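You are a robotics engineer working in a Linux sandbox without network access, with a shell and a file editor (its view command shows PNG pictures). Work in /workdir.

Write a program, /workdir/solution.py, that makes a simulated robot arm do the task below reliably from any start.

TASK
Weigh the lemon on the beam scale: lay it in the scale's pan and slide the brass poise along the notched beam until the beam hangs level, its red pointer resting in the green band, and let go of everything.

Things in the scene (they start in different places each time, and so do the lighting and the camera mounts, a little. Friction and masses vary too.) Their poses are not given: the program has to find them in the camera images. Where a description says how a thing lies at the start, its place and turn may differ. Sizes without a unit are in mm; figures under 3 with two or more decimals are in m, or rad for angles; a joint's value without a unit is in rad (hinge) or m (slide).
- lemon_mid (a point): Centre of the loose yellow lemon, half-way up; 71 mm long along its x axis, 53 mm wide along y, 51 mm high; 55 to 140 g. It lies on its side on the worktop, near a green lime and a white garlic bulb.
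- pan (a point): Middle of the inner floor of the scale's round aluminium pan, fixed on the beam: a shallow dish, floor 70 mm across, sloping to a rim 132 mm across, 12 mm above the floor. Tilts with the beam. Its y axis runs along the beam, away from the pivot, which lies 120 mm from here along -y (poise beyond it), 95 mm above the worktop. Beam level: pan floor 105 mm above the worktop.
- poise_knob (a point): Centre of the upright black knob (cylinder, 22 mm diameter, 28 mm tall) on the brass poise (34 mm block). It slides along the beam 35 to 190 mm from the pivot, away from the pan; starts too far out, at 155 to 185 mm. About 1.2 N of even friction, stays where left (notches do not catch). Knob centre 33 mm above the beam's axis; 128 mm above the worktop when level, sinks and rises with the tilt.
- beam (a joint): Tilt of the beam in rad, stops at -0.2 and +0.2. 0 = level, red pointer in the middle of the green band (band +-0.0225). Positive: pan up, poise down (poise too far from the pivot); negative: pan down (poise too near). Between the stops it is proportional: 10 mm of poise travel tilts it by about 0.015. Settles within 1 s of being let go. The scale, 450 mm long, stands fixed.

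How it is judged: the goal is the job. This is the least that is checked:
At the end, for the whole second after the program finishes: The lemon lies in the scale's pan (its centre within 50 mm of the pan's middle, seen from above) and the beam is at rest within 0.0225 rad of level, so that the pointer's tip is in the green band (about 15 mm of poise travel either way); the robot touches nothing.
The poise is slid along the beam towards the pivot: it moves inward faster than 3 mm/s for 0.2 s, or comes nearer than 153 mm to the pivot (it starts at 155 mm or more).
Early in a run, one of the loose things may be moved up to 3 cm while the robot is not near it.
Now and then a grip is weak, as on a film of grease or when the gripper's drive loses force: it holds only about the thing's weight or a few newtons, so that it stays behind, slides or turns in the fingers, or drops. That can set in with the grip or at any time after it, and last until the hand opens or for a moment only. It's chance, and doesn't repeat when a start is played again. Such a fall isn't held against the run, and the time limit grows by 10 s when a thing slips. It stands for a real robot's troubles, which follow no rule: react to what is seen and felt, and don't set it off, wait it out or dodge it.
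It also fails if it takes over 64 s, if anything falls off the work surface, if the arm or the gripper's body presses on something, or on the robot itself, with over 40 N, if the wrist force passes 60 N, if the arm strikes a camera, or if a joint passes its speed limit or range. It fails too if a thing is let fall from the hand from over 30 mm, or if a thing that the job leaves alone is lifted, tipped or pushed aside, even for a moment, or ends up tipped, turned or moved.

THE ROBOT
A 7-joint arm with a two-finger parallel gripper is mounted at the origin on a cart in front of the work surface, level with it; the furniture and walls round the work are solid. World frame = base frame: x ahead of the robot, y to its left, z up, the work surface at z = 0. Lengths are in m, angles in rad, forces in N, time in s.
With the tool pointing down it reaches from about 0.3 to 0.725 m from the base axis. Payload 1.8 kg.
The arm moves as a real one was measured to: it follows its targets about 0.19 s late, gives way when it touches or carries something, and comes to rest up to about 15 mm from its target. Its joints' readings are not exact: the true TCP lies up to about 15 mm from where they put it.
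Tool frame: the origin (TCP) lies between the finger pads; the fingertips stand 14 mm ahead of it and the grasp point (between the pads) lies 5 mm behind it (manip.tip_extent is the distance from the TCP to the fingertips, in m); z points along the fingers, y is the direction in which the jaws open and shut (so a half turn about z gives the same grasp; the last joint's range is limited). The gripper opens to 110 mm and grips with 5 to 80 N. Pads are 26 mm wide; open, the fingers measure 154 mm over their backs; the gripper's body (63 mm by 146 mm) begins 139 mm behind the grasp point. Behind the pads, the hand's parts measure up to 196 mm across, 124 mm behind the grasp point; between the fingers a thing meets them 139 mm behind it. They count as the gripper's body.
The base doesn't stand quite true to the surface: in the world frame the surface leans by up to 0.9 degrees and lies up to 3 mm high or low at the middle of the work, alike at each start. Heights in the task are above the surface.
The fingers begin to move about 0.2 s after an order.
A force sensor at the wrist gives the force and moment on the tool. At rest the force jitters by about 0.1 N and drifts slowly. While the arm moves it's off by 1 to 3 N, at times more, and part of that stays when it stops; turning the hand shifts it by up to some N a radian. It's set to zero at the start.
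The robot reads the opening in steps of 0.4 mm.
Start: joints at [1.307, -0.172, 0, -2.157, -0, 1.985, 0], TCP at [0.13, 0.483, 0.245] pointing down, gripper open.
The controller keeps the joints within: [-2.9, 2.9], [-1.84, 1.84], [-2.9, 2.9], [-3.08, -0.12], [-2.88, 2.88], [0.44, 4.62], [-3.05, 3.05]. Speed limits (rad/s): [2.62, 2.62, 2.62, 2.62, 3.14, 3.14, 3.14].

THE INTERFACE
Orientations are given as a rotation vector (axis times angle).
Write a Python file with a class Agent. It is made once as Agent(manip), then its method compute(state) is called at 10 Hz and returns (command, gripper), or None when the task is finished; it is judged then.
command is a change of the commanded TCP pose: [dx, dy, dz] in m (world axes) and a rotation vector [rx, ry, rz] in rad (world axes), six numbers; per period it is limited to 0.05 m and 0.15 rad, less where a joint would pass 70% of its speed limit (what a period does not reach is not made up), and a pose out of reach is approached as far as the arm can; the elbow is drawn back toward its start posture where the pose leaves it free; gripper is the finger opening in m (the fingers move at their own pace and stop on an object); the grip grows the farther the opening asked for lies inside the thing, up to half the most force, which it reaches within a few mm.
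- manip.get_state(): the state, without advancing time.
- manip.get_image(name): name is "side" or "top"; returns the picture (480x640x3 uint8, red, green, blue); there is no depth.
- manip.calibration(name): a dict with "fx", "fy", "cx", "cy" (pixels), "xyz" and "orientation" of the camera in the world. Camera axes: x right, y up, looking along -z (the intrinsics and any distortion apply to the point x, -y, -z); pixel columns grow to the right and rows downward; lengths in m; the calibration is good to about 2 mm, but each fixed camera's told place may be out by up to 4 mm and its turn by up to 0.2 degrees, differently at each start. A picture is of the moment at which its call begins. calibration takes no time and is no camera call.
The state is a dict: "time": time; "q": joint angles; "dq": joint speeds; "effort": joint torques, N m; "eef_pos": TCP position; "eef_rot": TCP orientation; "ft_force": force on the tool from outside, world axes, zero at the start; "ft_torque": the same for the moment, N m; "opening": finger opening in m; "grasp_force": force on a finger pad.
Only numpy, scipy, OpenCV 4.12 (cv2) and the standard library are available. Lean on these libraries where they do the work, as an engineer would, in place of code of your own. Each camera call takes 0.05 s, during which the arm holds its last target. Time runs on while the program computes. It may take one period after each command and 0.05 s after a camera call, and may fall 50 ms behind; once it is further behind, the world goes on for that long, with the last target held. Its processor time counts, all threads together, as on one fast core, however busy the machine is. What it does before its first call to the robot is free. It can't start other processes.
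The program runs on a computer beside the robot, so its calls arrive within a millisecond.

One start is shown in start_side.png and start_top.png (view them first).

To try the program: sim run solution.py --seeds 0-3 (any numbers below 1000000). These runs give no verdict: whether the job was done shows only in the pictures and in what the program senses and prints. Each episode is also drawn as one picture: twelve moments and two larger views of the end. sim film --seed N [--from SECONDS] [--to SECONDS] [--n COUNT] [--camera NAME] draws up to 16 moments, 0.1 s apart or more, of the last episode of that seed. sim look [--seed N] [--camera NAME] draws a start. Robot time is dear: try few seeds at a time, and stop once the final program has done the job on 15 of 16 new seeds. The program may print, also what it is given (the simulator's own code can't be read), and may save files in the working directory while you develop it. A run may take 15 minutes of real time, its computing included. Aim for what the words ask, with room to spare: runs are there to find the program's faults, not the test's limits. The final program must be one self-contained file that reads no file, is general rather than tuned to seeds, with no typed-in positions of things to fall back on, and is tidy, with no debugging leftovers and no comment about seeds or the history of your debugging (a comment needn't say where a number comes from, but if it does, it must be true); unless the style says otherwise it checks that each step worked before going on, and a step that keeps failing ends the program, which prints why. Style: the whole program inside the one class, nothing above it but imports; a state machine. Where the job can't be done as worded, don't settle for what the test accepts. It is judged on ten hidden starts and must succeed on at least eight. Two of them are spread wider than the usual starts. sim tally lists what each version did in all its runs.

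View /workdir/start_side.png

View /workdir/start_top.png

```bash
cd /workdir; ls -la; sim --help; nproc; python3 -V
```

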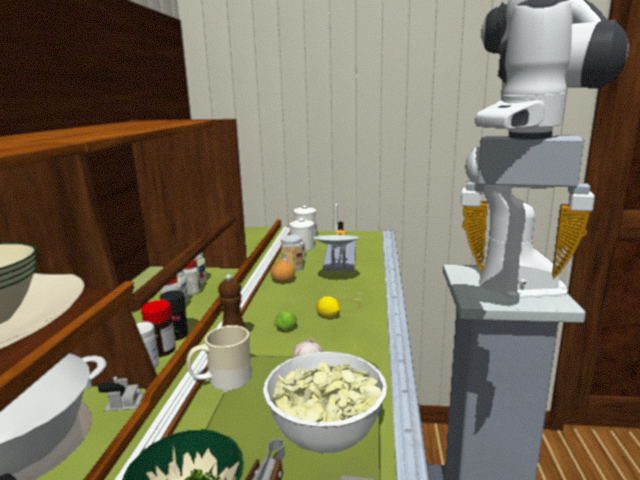

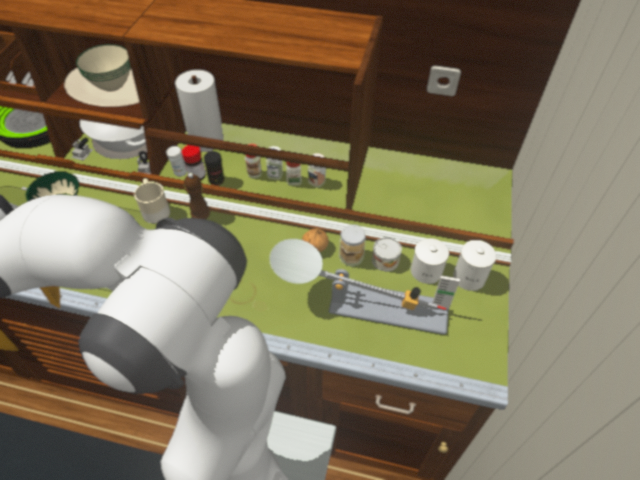

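```text
total 976
drwxr-xr-x  3 agent agent   4096 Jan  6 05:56 .
drwxr-xr-x 23 root  root    4096 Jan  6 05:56 ..
drwxr-xr-x  2 agent agent   4096 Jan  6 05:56 pics
-rw-r--r--  1 agent agent 553635 Jan  1  1970 start_side.png
-rw-r--r--  1 agent agent 426263 Jan  1  1970 start_top.png
usage: sim [-h] {run,look,film,tally} ...

positional arguments:
  {run,look,film,tally}

options:
  -h, --help            show this help message and exit
4
Python 3.13.15
```

```bash
cd /workdir; sim run --help; sim look --help; sim film --help; ls pics; python3 -c "import cv2,scipy,matplotlib;print(1)"
cat > probe.py <<'E'
import numpy as np, cv2
class Agent:
    def __init__(s,m):
        s.m=m
        print([a for a in dir(m) if not a.startswith('_')], m.tip_extent)
        for n in ('side','top'): print(n,m.calibration(n))
        print(m.get_state())
    def compute(s,st):
        return None
E
sim run probe.py --seeds 0
```

```text
usage: sim run [-h] [--seeds SEEDS] [--film] program

positional arguments:
  program

options:
  -h, --help     show this help message and exit
  --seeds SEEDS
  --film
usage: sim look [-h] [--seed SEED] [--camera CAMERA]

options:
  -h, --help       show this help message and exit
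  --seed SEED
  --camera CAMERA
usage: sim film [-h] [--seed SEED] [--from START] [--to STOP] [--n N]
                [--camera CAMERA]

options:
  -h, --help       show this help message and exit
  --seed SEED
  --from START
  --to STOP
  --n N
  --camera CAMERA
seed 0: ran (1.3 s)
  peaks (forces smoothed over 0.04 s; joint_speed as a share of its limit): {'wrist_N': 0.04, 'joint_speed': 0.0}
  printed:
    ['Unreachable', 'calibration', 'get_image', 'get_state', 'tip_extent'] 0.014
    side {'fx': 463.66843883299106, 'fy': 463.66843883299106, 'cx': 321.2109309460635, 'cy': 240.36906712951455, 'xyz': array([0.3556858 , 1.25366814, 0.50973453]), 'orientation': array([ 0.13439437, -1.80978837, -2.46352684])}
    top {'fx': 524.4977752545742, 'fy': 524.4977752545742, 'cx': 312.15200100268135, 'cy': 246.39535854757338, 'xyz': array([-0.26445792, -0.20186477,  1.13344362]), 'orientation': array([ 0.57569873, -0.44597866, -1.23598342])}
    {'time': 0.0, 'q': array([ 1.30694594e+00, -1.72750951e-01, -1.99635529e-05, -2.15808923e+00,
           -2.01812361e-07,  1.98504779e+00,  2.73684383e-06]), 'dq': array([-0.0029653 , -0.00150328, -0.00261739, -0.00055472,  0.00108992,
            0.00419954,  0.00068345]), 'effort': array([  0.19731177, -26.96505027,   0.11505449,  25.13583954,
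             0.7533899 ,   2.63018894,   0.02961825]), 'eef_pos': array([0.13029453, 0.48227005, 0.24500053]), 'eef_rot': array([ 2.49423610e+00,  1.90978983e+00, -3.65371210e-04]), 'ft_force': array([0., 0., 0.]), 'ft_torque': array([-0.00372074, -0.00240671, -0.00559659]), 'grasp_force': 0.0, 'opening': 0.11040000000000001}
1 run
Traceback (most recent call last):
  File "<string>", line 1, in <module>
    import cv2,scipy,matplotlib;print(1)
    ^^^^^^^^^^^^^^^^^^^^^^^^^^^
ModuleNotFoundError: No module named 'matplotlib'
```

```bash
cd /workdir; for s in 1 2 3 4 5 6; do sim look --seed $s; done; ls pics
```

```text
picture: /workdir/pics/look_1.png
picture: /workdir/pics/look_2.png
picture: /workdir/pics/look_3.png
picture: /workdir/pics/look_4.png
picture: /workdir/pics/look_5.png
picture: /workdir/pics/look_6.png
look_1.png
look_2.png
look_3.png
look_4.png
look_5.png
look_6.png
```

```bash
cd /workdir; python3 -c "
import cv2,numpy as np
im=[cv2.imread(f'pics/look_{i}.png') for i in range(1,7)];print(im[0].shape)
cv2.imwrite('a.png',np.vstack(im[:3]));cv2.imwrite('b.png',np.vstack(im[3:]))"
```

View /workdir/a.png

View /workdir/b.png

```text
(480, 640, 3)
```

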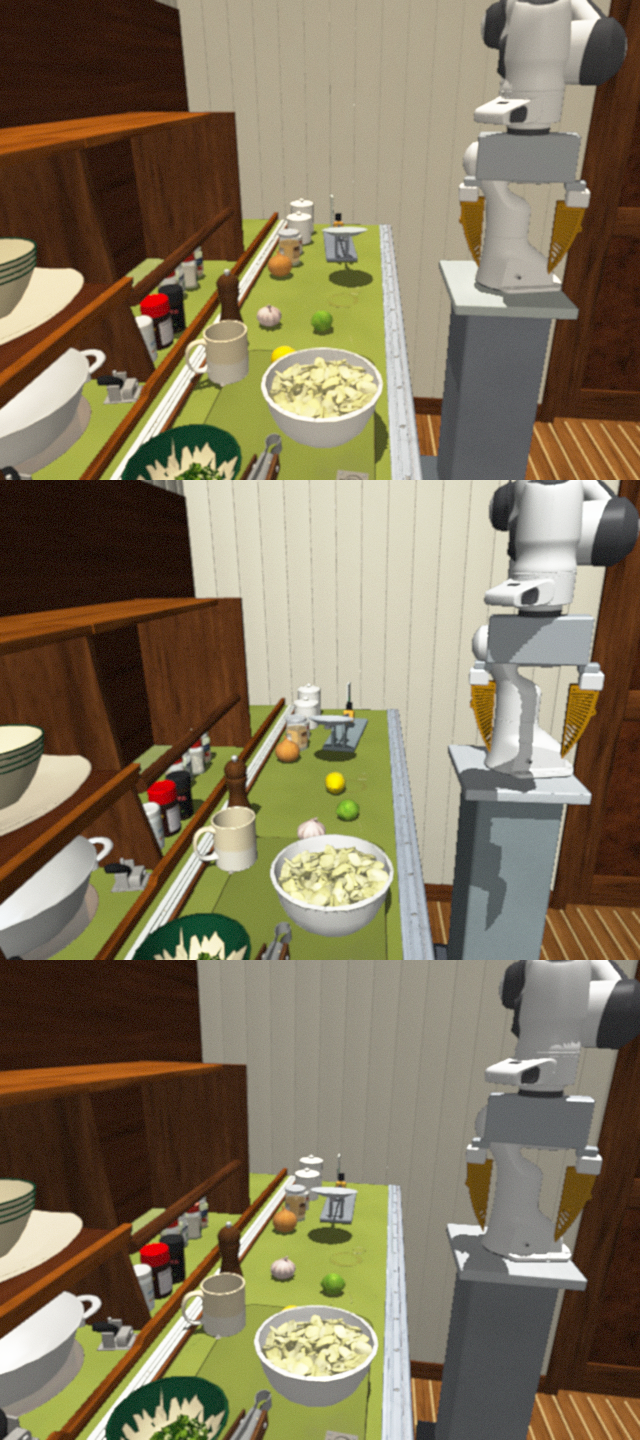

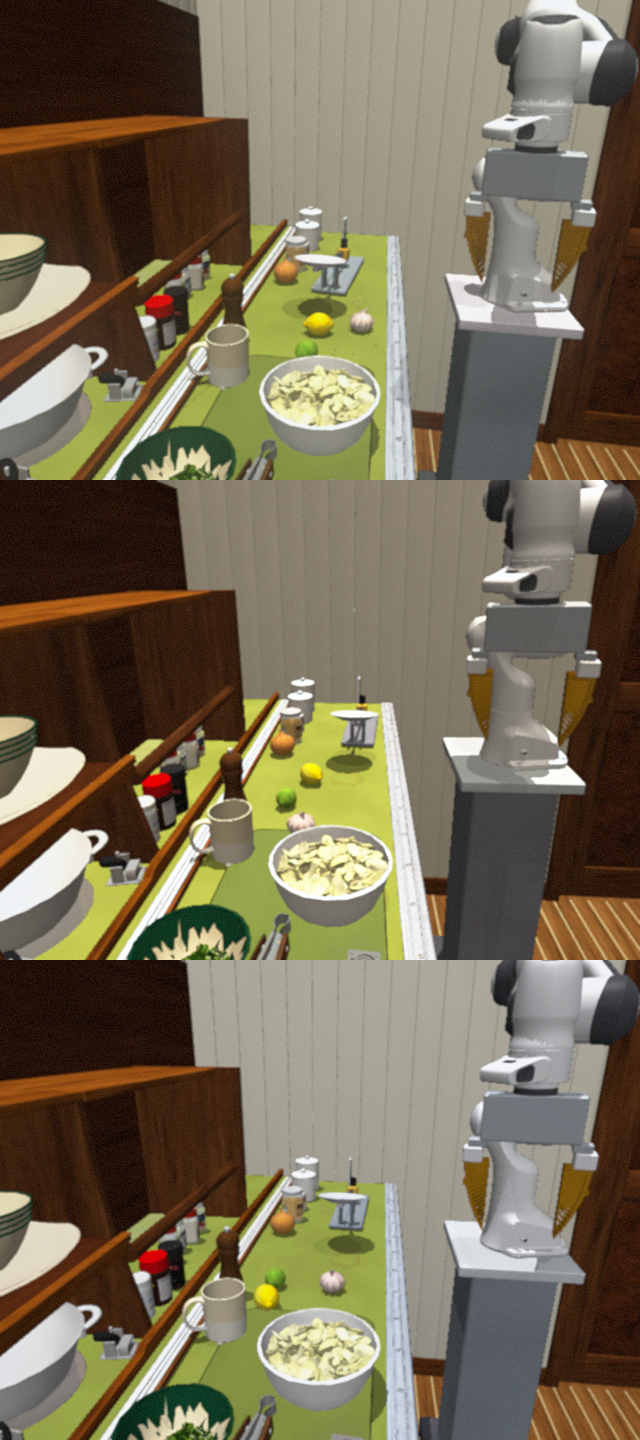

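```bash
cd /workdir; for s in 1 2 3 4 5 6; do sim look --seed $s --camera top; done; ls pics;  python3 -c "
import cv2,numpy as np,glob
im=[cv2.imread(sorted(glob.glob(f'pics/look_{i}*.png'))[-1]) for i in range(1,7)];print(im[0].shape)
cv2.imwrite('a.png',np.vstack([np.hstack(im[i:i+2]) for i in (0,2,4)]))
t=cv2.imread('start_top.png');cv2.imwrite('b.png',cv2.resize(t[210:350,250:510],None,fx=5,fy=5,interpolation=cv2.INTER_CUBIC))"
```

View /workdir/a.png

View /workdir/b.png

```text
picture: /workdir/pics/look_7.png
picture: /workdir/pics/look_8.png
picture: /workdir/pics/look_9.png
picture: /workdir/pics/look_10.png
picture: /workdir/pics/look_11.png
picture: /workdir/pics/look_12.png
look_1.png
look_10.png
look_11.png
look_12.png
look_2.png
look_3.png
look_4.png
look_5.png
look_6.png
look_7.png
look_8.png
look_9.png
(480, 640, 3)
```

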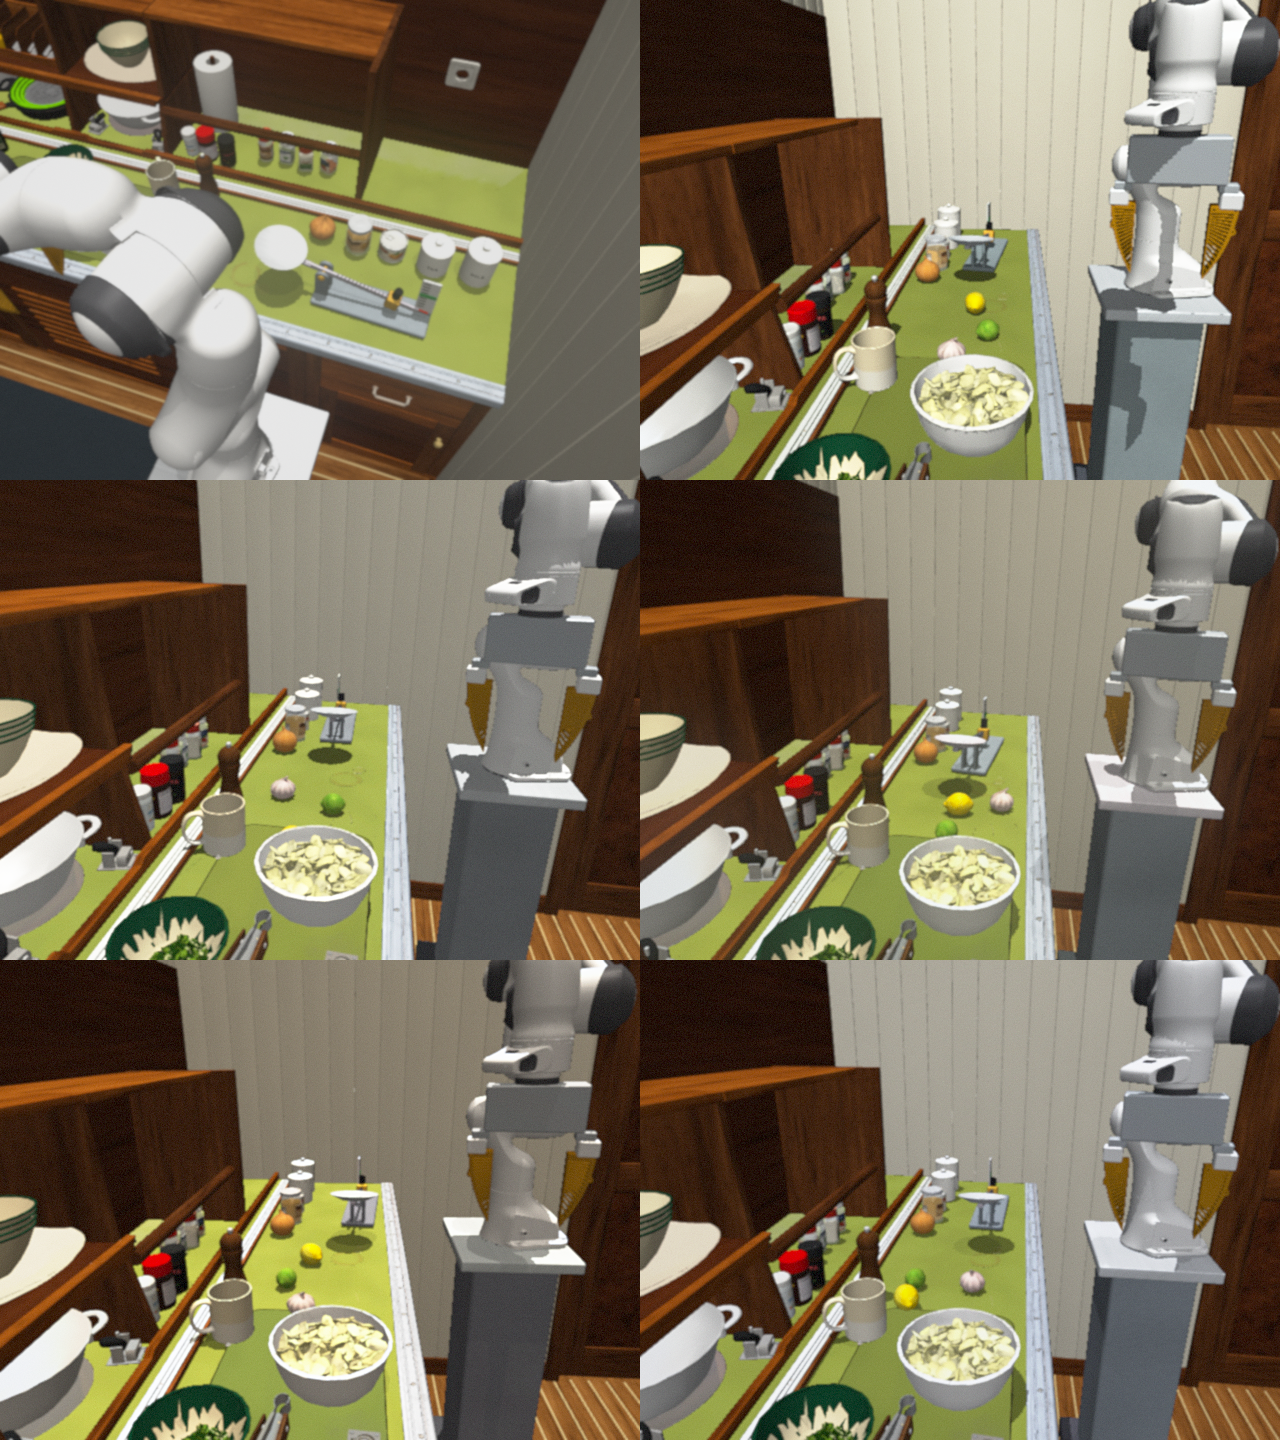

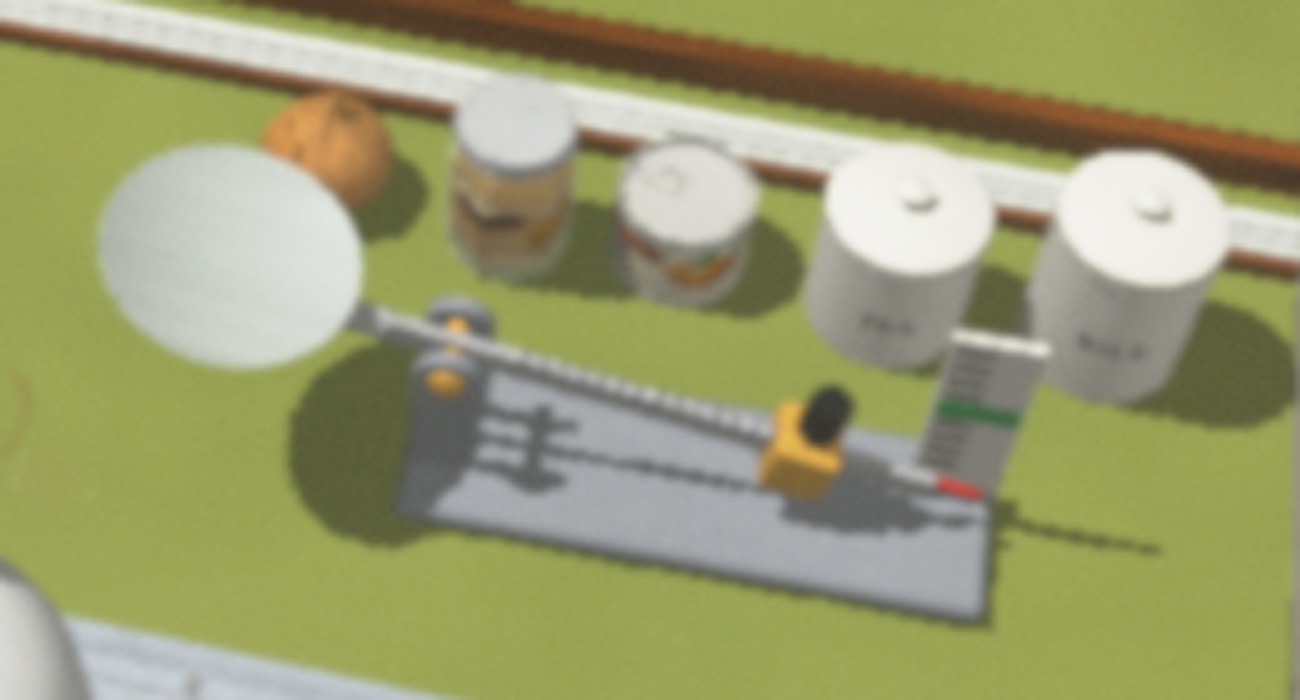

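```bash
cd /workdir; cat > geo.py <<'E'
import numpy as np
from scipy.spatial.transform import Rotation as R
def ray(c,uv):
    return R.from_rotvec(c['orientation']).apply([(uv[0]-c['cx'])/c['fx'],-(uv[1]-c['cy'])/c['fy'],-1])
def onz(c,uv,z):
    d=ray(c,uv);return c['xyz']+d*(z-c['xyz'][2])/d[2]
def proj(c,p):
    q=R.from_rotvec(c['orientation']).inv().apply(np.asarray(p)-c['xyz'])
    return np.stack([c['cx']+c['fx']*q[...,0]/-q[...,2],c['cy']-c['fy']*q[...,1]/-q[...,2]],-1)
def tri(cs,uvs):
    A=np.zeros((3,3));b=np.zeros(3)
    for c,uv in zip(cs,uvs):
        d=ray(c,uv);d/=np.linalg.norm(d);P=np.eye(3)-np.outer(d,d);A+=P;b+=P@c['xyz']
    return np.linalg.solve(A,b)
E
python3 -c "
from geo import *
import cv2
S={'fx': 463.668, 'fy': 463.668, 'cx': 321.21, 'cy': 240.369, 'xyz': np.array([0.3556858 , 1.25366814, 0.50973453]), 'orientation': np.array([ 0.13439437, -1.80978837, -2.46352684])}
T={'fx': 524.4977, 'fy': 524.4977, 'cx': 312.152, 'cy': 246.395, 'xyz': np.array([-0.26445792, -0.20186477,  1.13344362]), 'orientation': np.array([ 0.57569873, -0.44597866, -1.23598342])}
for n,a,b in [('pan',(338,239),(296,261)),('orange',(283,270),(316,239)),('mill top',(229,276),(191,176)),('mug top',(228,334),(149,191)),('plate top',(336,204),(450,278)),('knob',(341,225),(415,293)),('jar',(305,207),(480,250))]: print(n,tri([S,T],[a,b]).round(3))
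for n,a,z in [('lemon',(328,307),.025),('lime',(286,321),.025),('garlic',(307,352),.025),('bowl',(325,380),.08),('bowlfar',(325,353),.08),('edge',(400,300),0)]: print(n,onz(S,a,z).round(3))
im=[cv2.imread(f'pics/look_{i}.png') for i in range(7,13)]
cv2.imwrite('a.png',np.vstack([np.hstack(im[i:i+2]) for i in (0,2,4)]))
"
```

View /workdir/a.png

```text
pan [0.462 0.037 0.132]
orange [0.622 0.03  0.034]
mill top [0.653 0.39  0.153]
mug top [0.621 0.515 0.09 ]
plate top [ 0.5   -0.322  0.15 ]
knob [ 0.478 -0.254  0.092]
jar [ 0.622 -0.386  0.125]
lemon [0.47  0.244 0.025]
lime [0.557 0.323 0.025]
garlic [0.49  0.451 0.025]
bowl [0.434 0.623 0.08 ]
bowlfar [0.443 0.543 0.08 ]
edge [0.294 0.137 0.   ]
```

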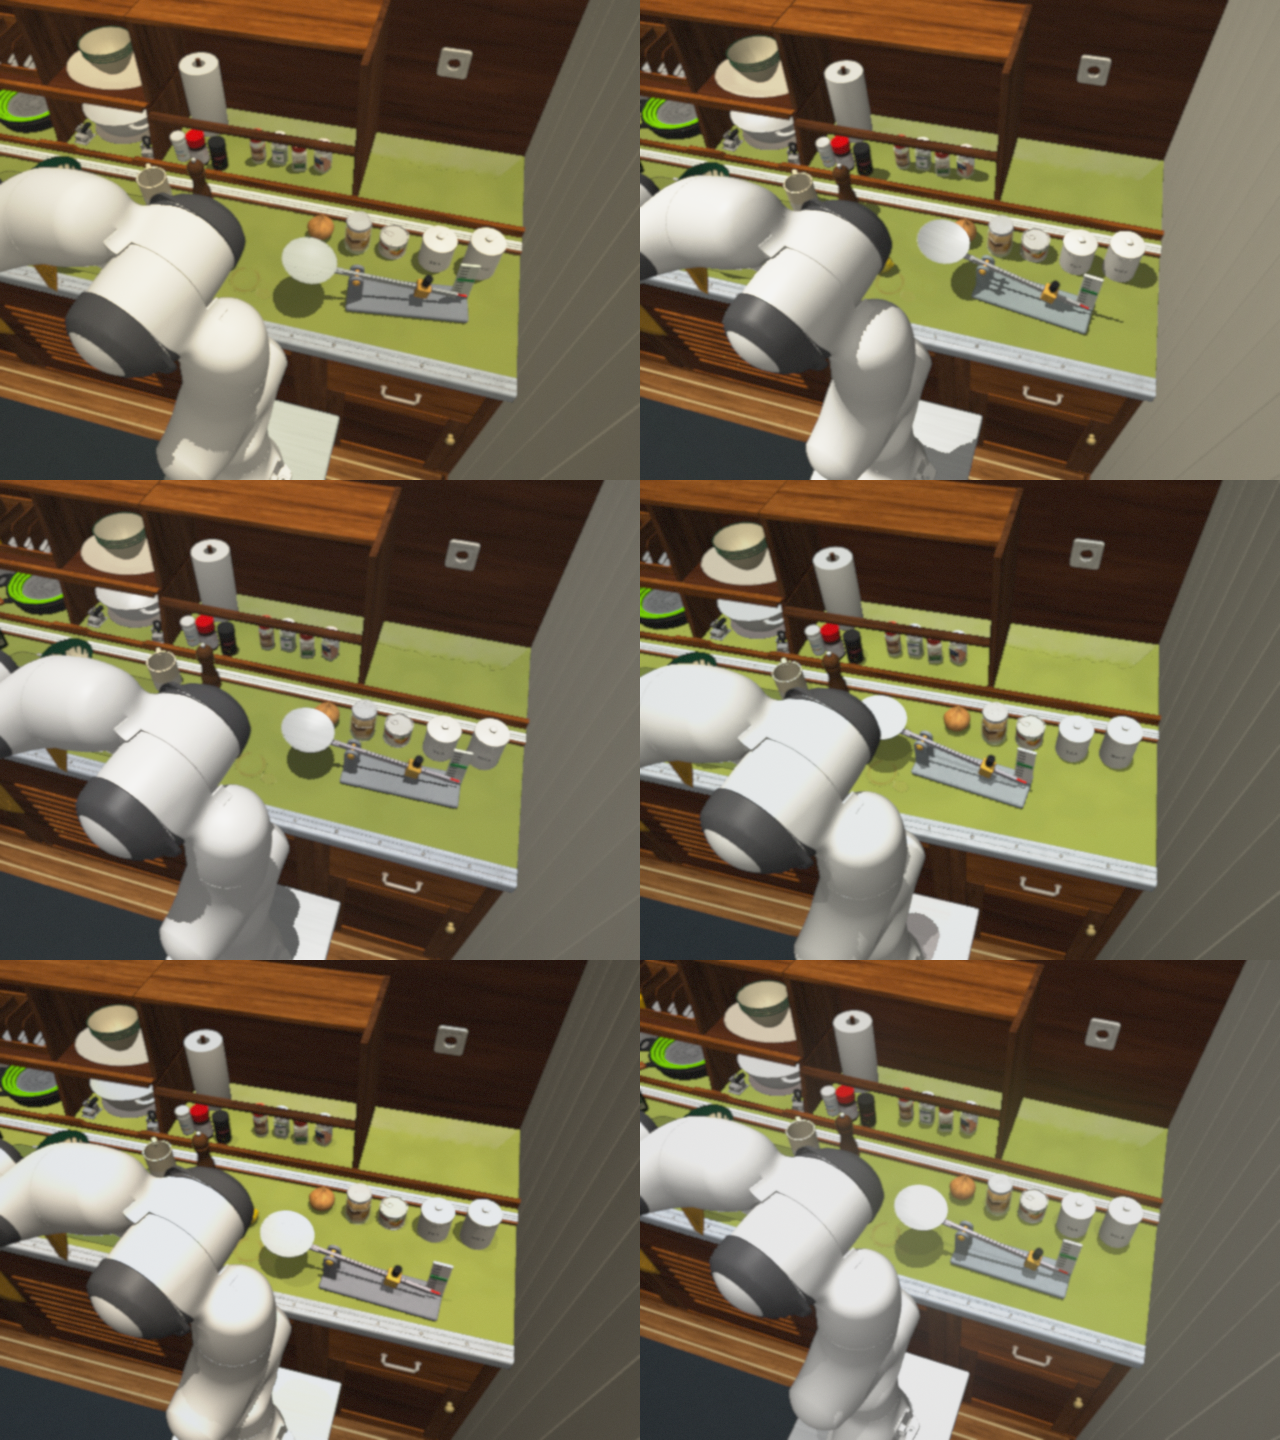

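```bash
cd /workdir; mkdir -p d; cat > probe.py <<'E'
import numpy as np, cv2, pickle, time
from scipy.spatial.transform import Rotation as R
def down(y): return R.from_euler('z',y)*R.from_euler('x',np.pi)
class Agent:
    def __init__(s,m):
        s.m=m; s.st=m.get_state(); s.p=s.st['eef_pos'].copy(); s.r=R.from_rotvec(s.st['eef_rot']); s.g=0.11
        s.log=[]; s.cal={n:m.calibration(n) for n in('side','top')}; s.gen=s.run(); s.tr=[]
    def step(s,p,r):
        c=np.r_[p-s.p,(r*s.r.inv()).as_rotvec()]; s.p=p.copy(); s.r=r; return c,s.g
    def move(s,p,y,v=0.3,wait=10):
        p=np.array(p);p0=s.p.copy();r0=s.r;w=(down(y)*r0.inv()).as_rotvec()
        n=int(max(np.linalg.norm(p-p0)/v,np.linalg.norm(w)/0.8,0.3)*15)+1
        for i in range(1,n+1):
            u=i/n;u=u*u*(3-2*u)
            yield s.step(p0+u*(p-p0),R.from_rotvec(w*u)*r0)
        for i in range(wait): yield s.step(s.p,s.r)
    def snap(s,name):
        st=s.m.get_state()
        s.log.append(dict(name=name,st=st,side=s.m.get_image('side'),top=s.m.get_image('top')))
        print(name,round(st['time'],1),(st['eef_pos']-s.p).round(4),(R.from_rotvec(st['eef_rot'])*s.r.inv()).as_rotvec().round(3),st['q'].round(2),st['ft_force'].round(2),st['opening'])
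    def run(s):
        s.snap('start')
        yield from s.move([0.0,0.66,0.27],1.5); s.snap('look')
        yield from s.move([-0.15,0.6,0.27],1.7); s.snap('look2')
        yield from s.move([0.25,0.45,0.27],1.0,wait=0)
        yield from s.move([0.47,0.3,0.22],0.5); 
        yield from s.move([0.47,0.3,0.12],0.5); s.snap('lemon')
        yield from s.move([0.47,0.3,0.24],0.0,wait=0)
        yield from s.move([0.46,0.04,0.22],0); s.snap('pan')
        s.g=0.05
        yield from s.move([0.47,-0.22,0.2],0); s.snap('knob0')
        yield from s.move([0.47,-0.22,0.2],-1.57); s.snap('knob90')
        s.g=0
        yield from s.move([0.47,-0.22,0.2],-1.57); s.snap('knob90c')
        s.g=0.05
        yield from s.move([0.47,-0.12,0.2],-1.57); s.snap('knob90in')
        yield from s.move([0.47,-0.12,0.2],0); s.snap('knob0in')
        yield from s.move([0.42,-0.38,0.25],-0.5); s.snap('right')
        pickle.dump((s.cal,s.log,s.tr),open('d/probe_%d.pkl'%(time.time()%1e6),'wb'))
    def compute(s,st):
        s.st=st; s.tr.append((st,s.p.copy()))
        return next(s.gen,None)
E
sim run probe.py --seeds 1; ls d; python3 -c "
import pickle,glob,cv2,numpy as np
c,l,tr=pickle.load(open(glob.glob('d/probe*')[0],'rb'))
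im=[e['top'][:,:,::-1] for e in l[1:]]
cv2.imwrite('a.png',np.vstack([np.hstack(im[i:i+3]) for i in (0,3,6)]))
im=[e['side'][:,:,::-1] for e in l[1:]]
cv2.imwrite('b.png',np.vstack([np.hstack(im[i:i+3]) for i in (0,3,6)]))"
```

View /workdir/a.png

View /workdir/b.png

```text
seed 1: ran (32.0 s)
  peaks (forces smoothed over 0.04 s; joint_speed as a share of its limit): {'wrist_N': 2.06, 'joint_speed': 0.32}
  printed:
    start 0.0 [0. 0. 0.] [0. 0. 0.] [ 1.31 -0.17 -0.   -2.16  0.    1.99 -0.  ] [0. 0. 0.] 0.11040000000000001
    look 2.3 [-0.0003 -0.0028 -0.0029] [0.008 0.013 0.008] [ 1.49  0.31  0.09 -1.5  -0.01  1.81  0.07] [ 0.75  0.68 -0.09] 0.11
    look2 4.3 [-0.      0.     -0.0028] [-0.02   0.005  0.003] [ 1.7   0.2   0.12 -1.64 -0.01  1.82  0.12] [ 0.89  1.43 -0.07] 0.11
    lemon 10.6 [-0.0012 -0.005  -0.0055] [-0.022  0.007 -0.009] [ 0.71  0.14 -0.15 -2.13  0.01  2.25  0.07] [-2.42 -0.57  0.16] 0.11
    pan 14.1 [-0.0009 -0.0013 -0.0015] [-0.009  0.019 -0.014] [ 0.31 -0.26 -0.21 -2.31 -0.07  2.03  0.15] [-4.39  0.46  0.13] 0.11
    knob0 16.6 [-0.0083  0.0008 -0.0015] [-0.01   0.012 -0.009] [-0.15 -0.1  -0.28 -2.19 -0.05  2.09 -0.39] [-4.47  0.03  0.03] 0.05
    knob90 20.7 [-0.0091 -0.0003 -0.002 ] [-0.009  0.014  0.019] [-0.39 -0.09 -0.05 -2.19 -0.02  2.09  1.12] [-4.92  5.09  0.11] 0.05
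    knob90c 22.3 [-0.0091 -0.0003 -0.002 ] [-0.009  0.014  0.018] [-0.4  -0.09 -0.03 -2.19 -0.02  2.09  1.12] [-4.89  5.03  0.1 ] 0.0004
    knob90in 24.0 [-0.0003 -0.0043 -0.0029] [-0.008  0.019  0.014] [-0.33 -0.16  0.07 -2.27 -0.    2.09  1.3 ] [-4.64  5.62  0.17] 0.05
    knob0in 28.1 [ 0.0011  0.0014 -0.0028] [ 0.009  0.015 -0.017] [-0.21 -0.16 -0.04 -2.27 -0.    2.09 -0.23] [-4.27  0.06  0.03] 0.05
    right 30.6 [-0.0032 -0.0005 -0.0036] [-0.016 -0.001  0.007] [-0.56  0.01 -0.17 -1.95 -0.01  1.97 -0.24] [-5.33  1.82  0.11] 0.05
seed 1 drawn, picture: /workdir/pics/film_2_1.png
1 run
probe_215171.pkl
```

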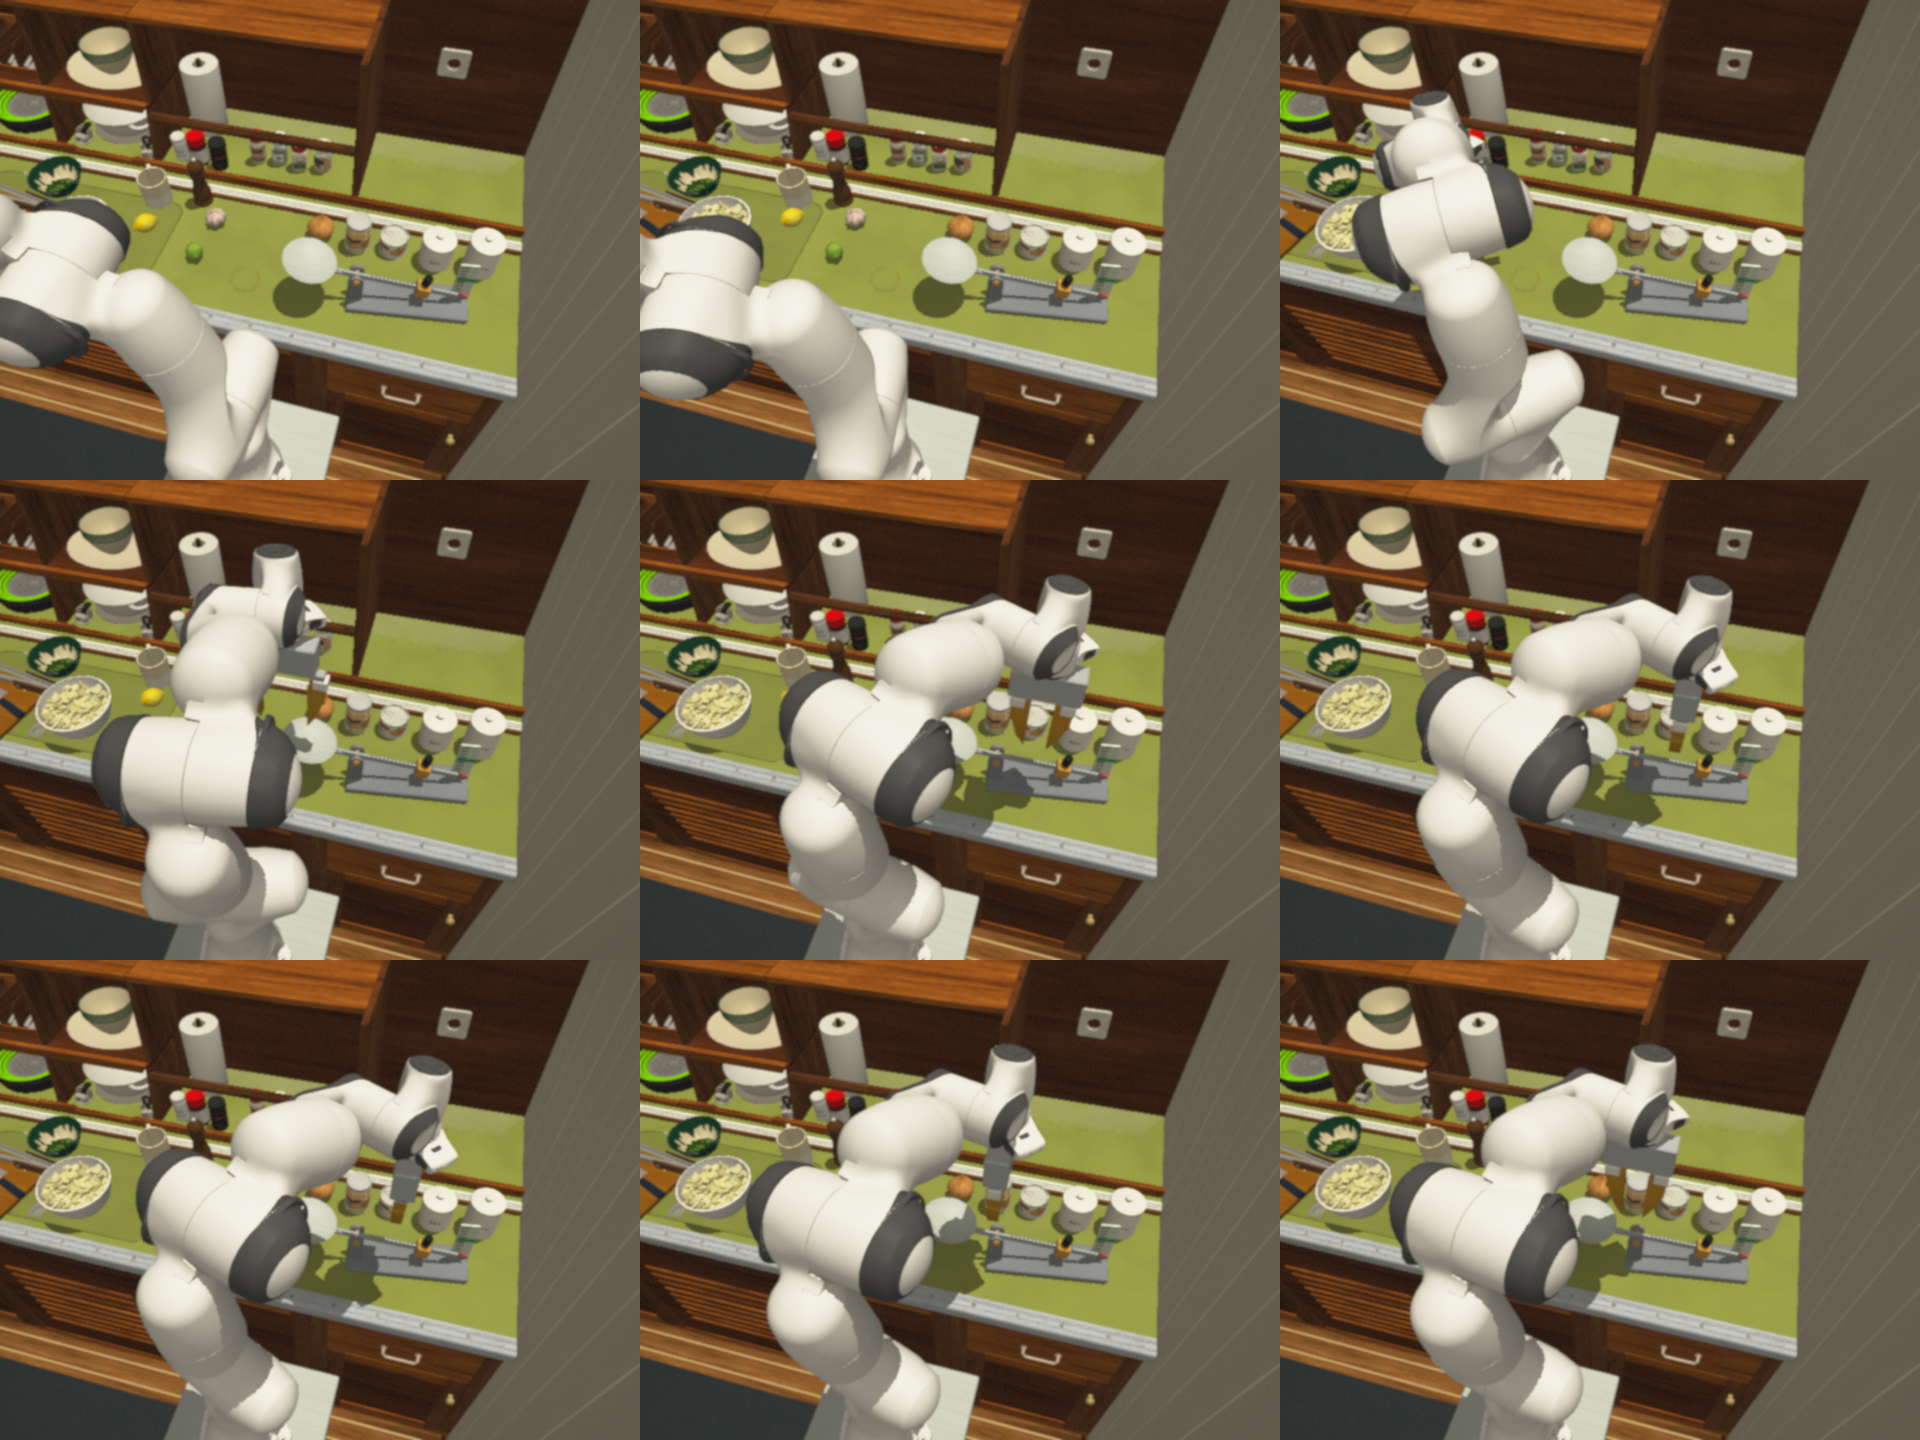

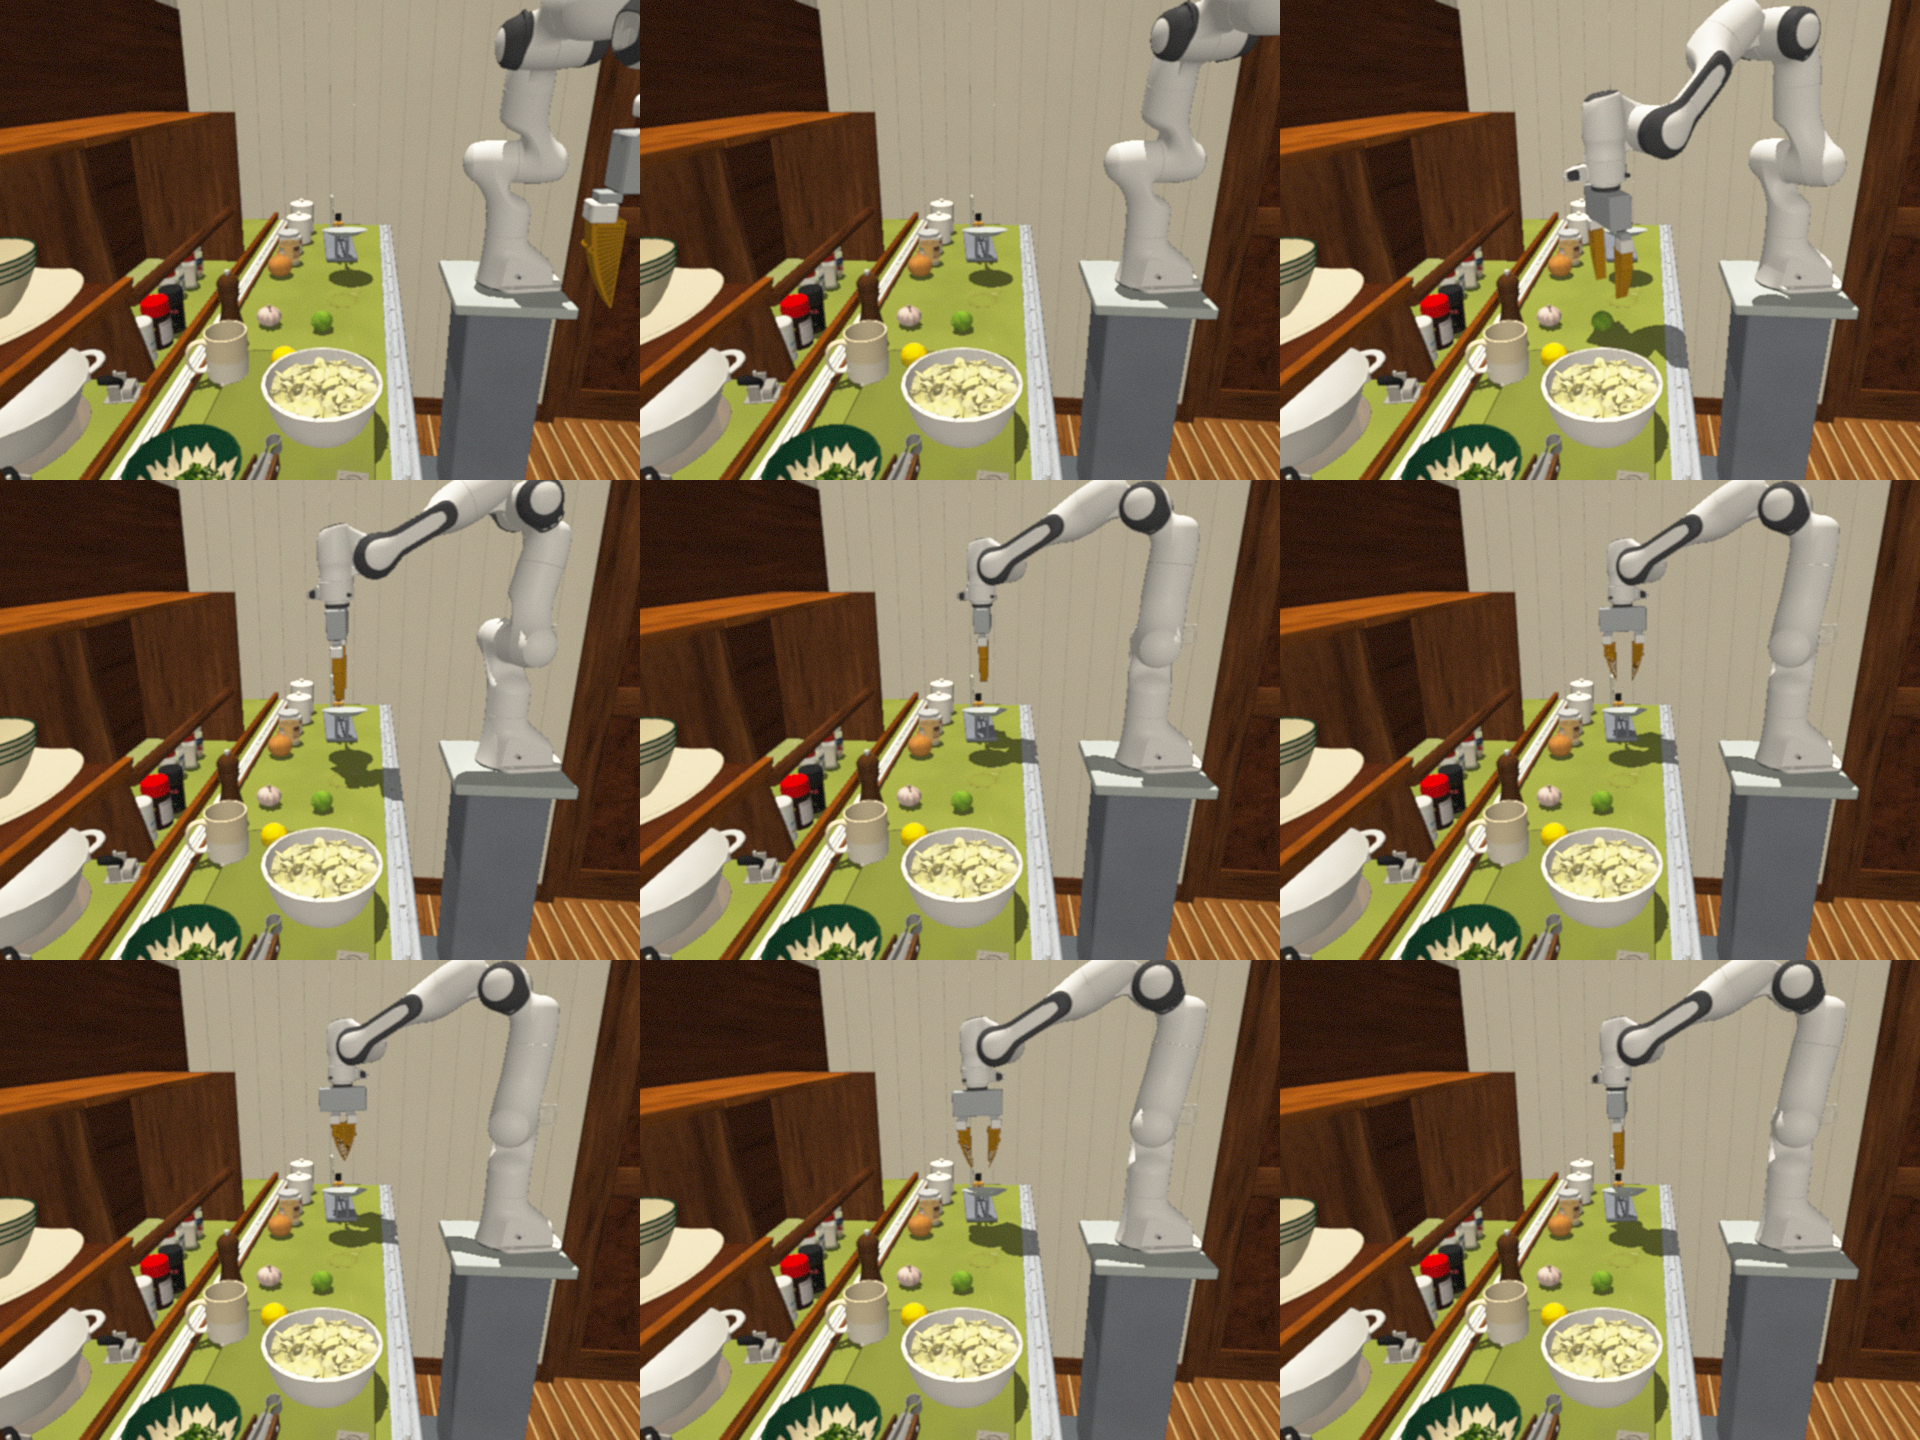

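```bash
cd /workdir; cat > v1.py <<'E'
import pickle,glob,cv2,numpy as np
from geo import *
c,l,tr=pickle.load(open(glob.glob('d/probe*')[0],'rb'))
rows=[]
for cam in('side','top'):
  row=[]
  for e in [l[i] for i in (0,3,5,6,7)]:
    st=e['st'];r=R.from_rotvec(st['eef_rot']);p=st['eef_pos']
    u=proj(c[cam],p+[0,0,.05]).round().astype(int);h=70 if e['name']=='start' else 40;k=400/(2*h)
    im=cv2.getRectSubPix(e[cam][:,:,::-1].copy(),(2*h,2*h),(u[0]-.5,u[1]-.5));im=cv2.resize(im,(400,400),interpolation=cv2.INTER_CUBIC)
    for sy in(-1,1):
      for sx in (-1,1):
        for z in (.014,-.1):
          q=(proj(c[cam],p+r.apply([sx*.013,sy*st['opening']/2,z]))-u+h+.5)*k
          cv2.circle(im,tuple(q.astype(int)),2,(255,0,0),-1)
    row.append(im)
  rows.append(np.hstack(row))
cv2.imwrite('a.png',np.vstack(rows))
e=l[2];cv2.imwrite('b.png',cv2.resize(e['top'][140:340,40:520,::-1],None,fx=4,fy=4,interpolation=cv2.INTER_CUBIC))
E
python3 v1.py
```

View /workdir/a.png

View /workdir/b.png

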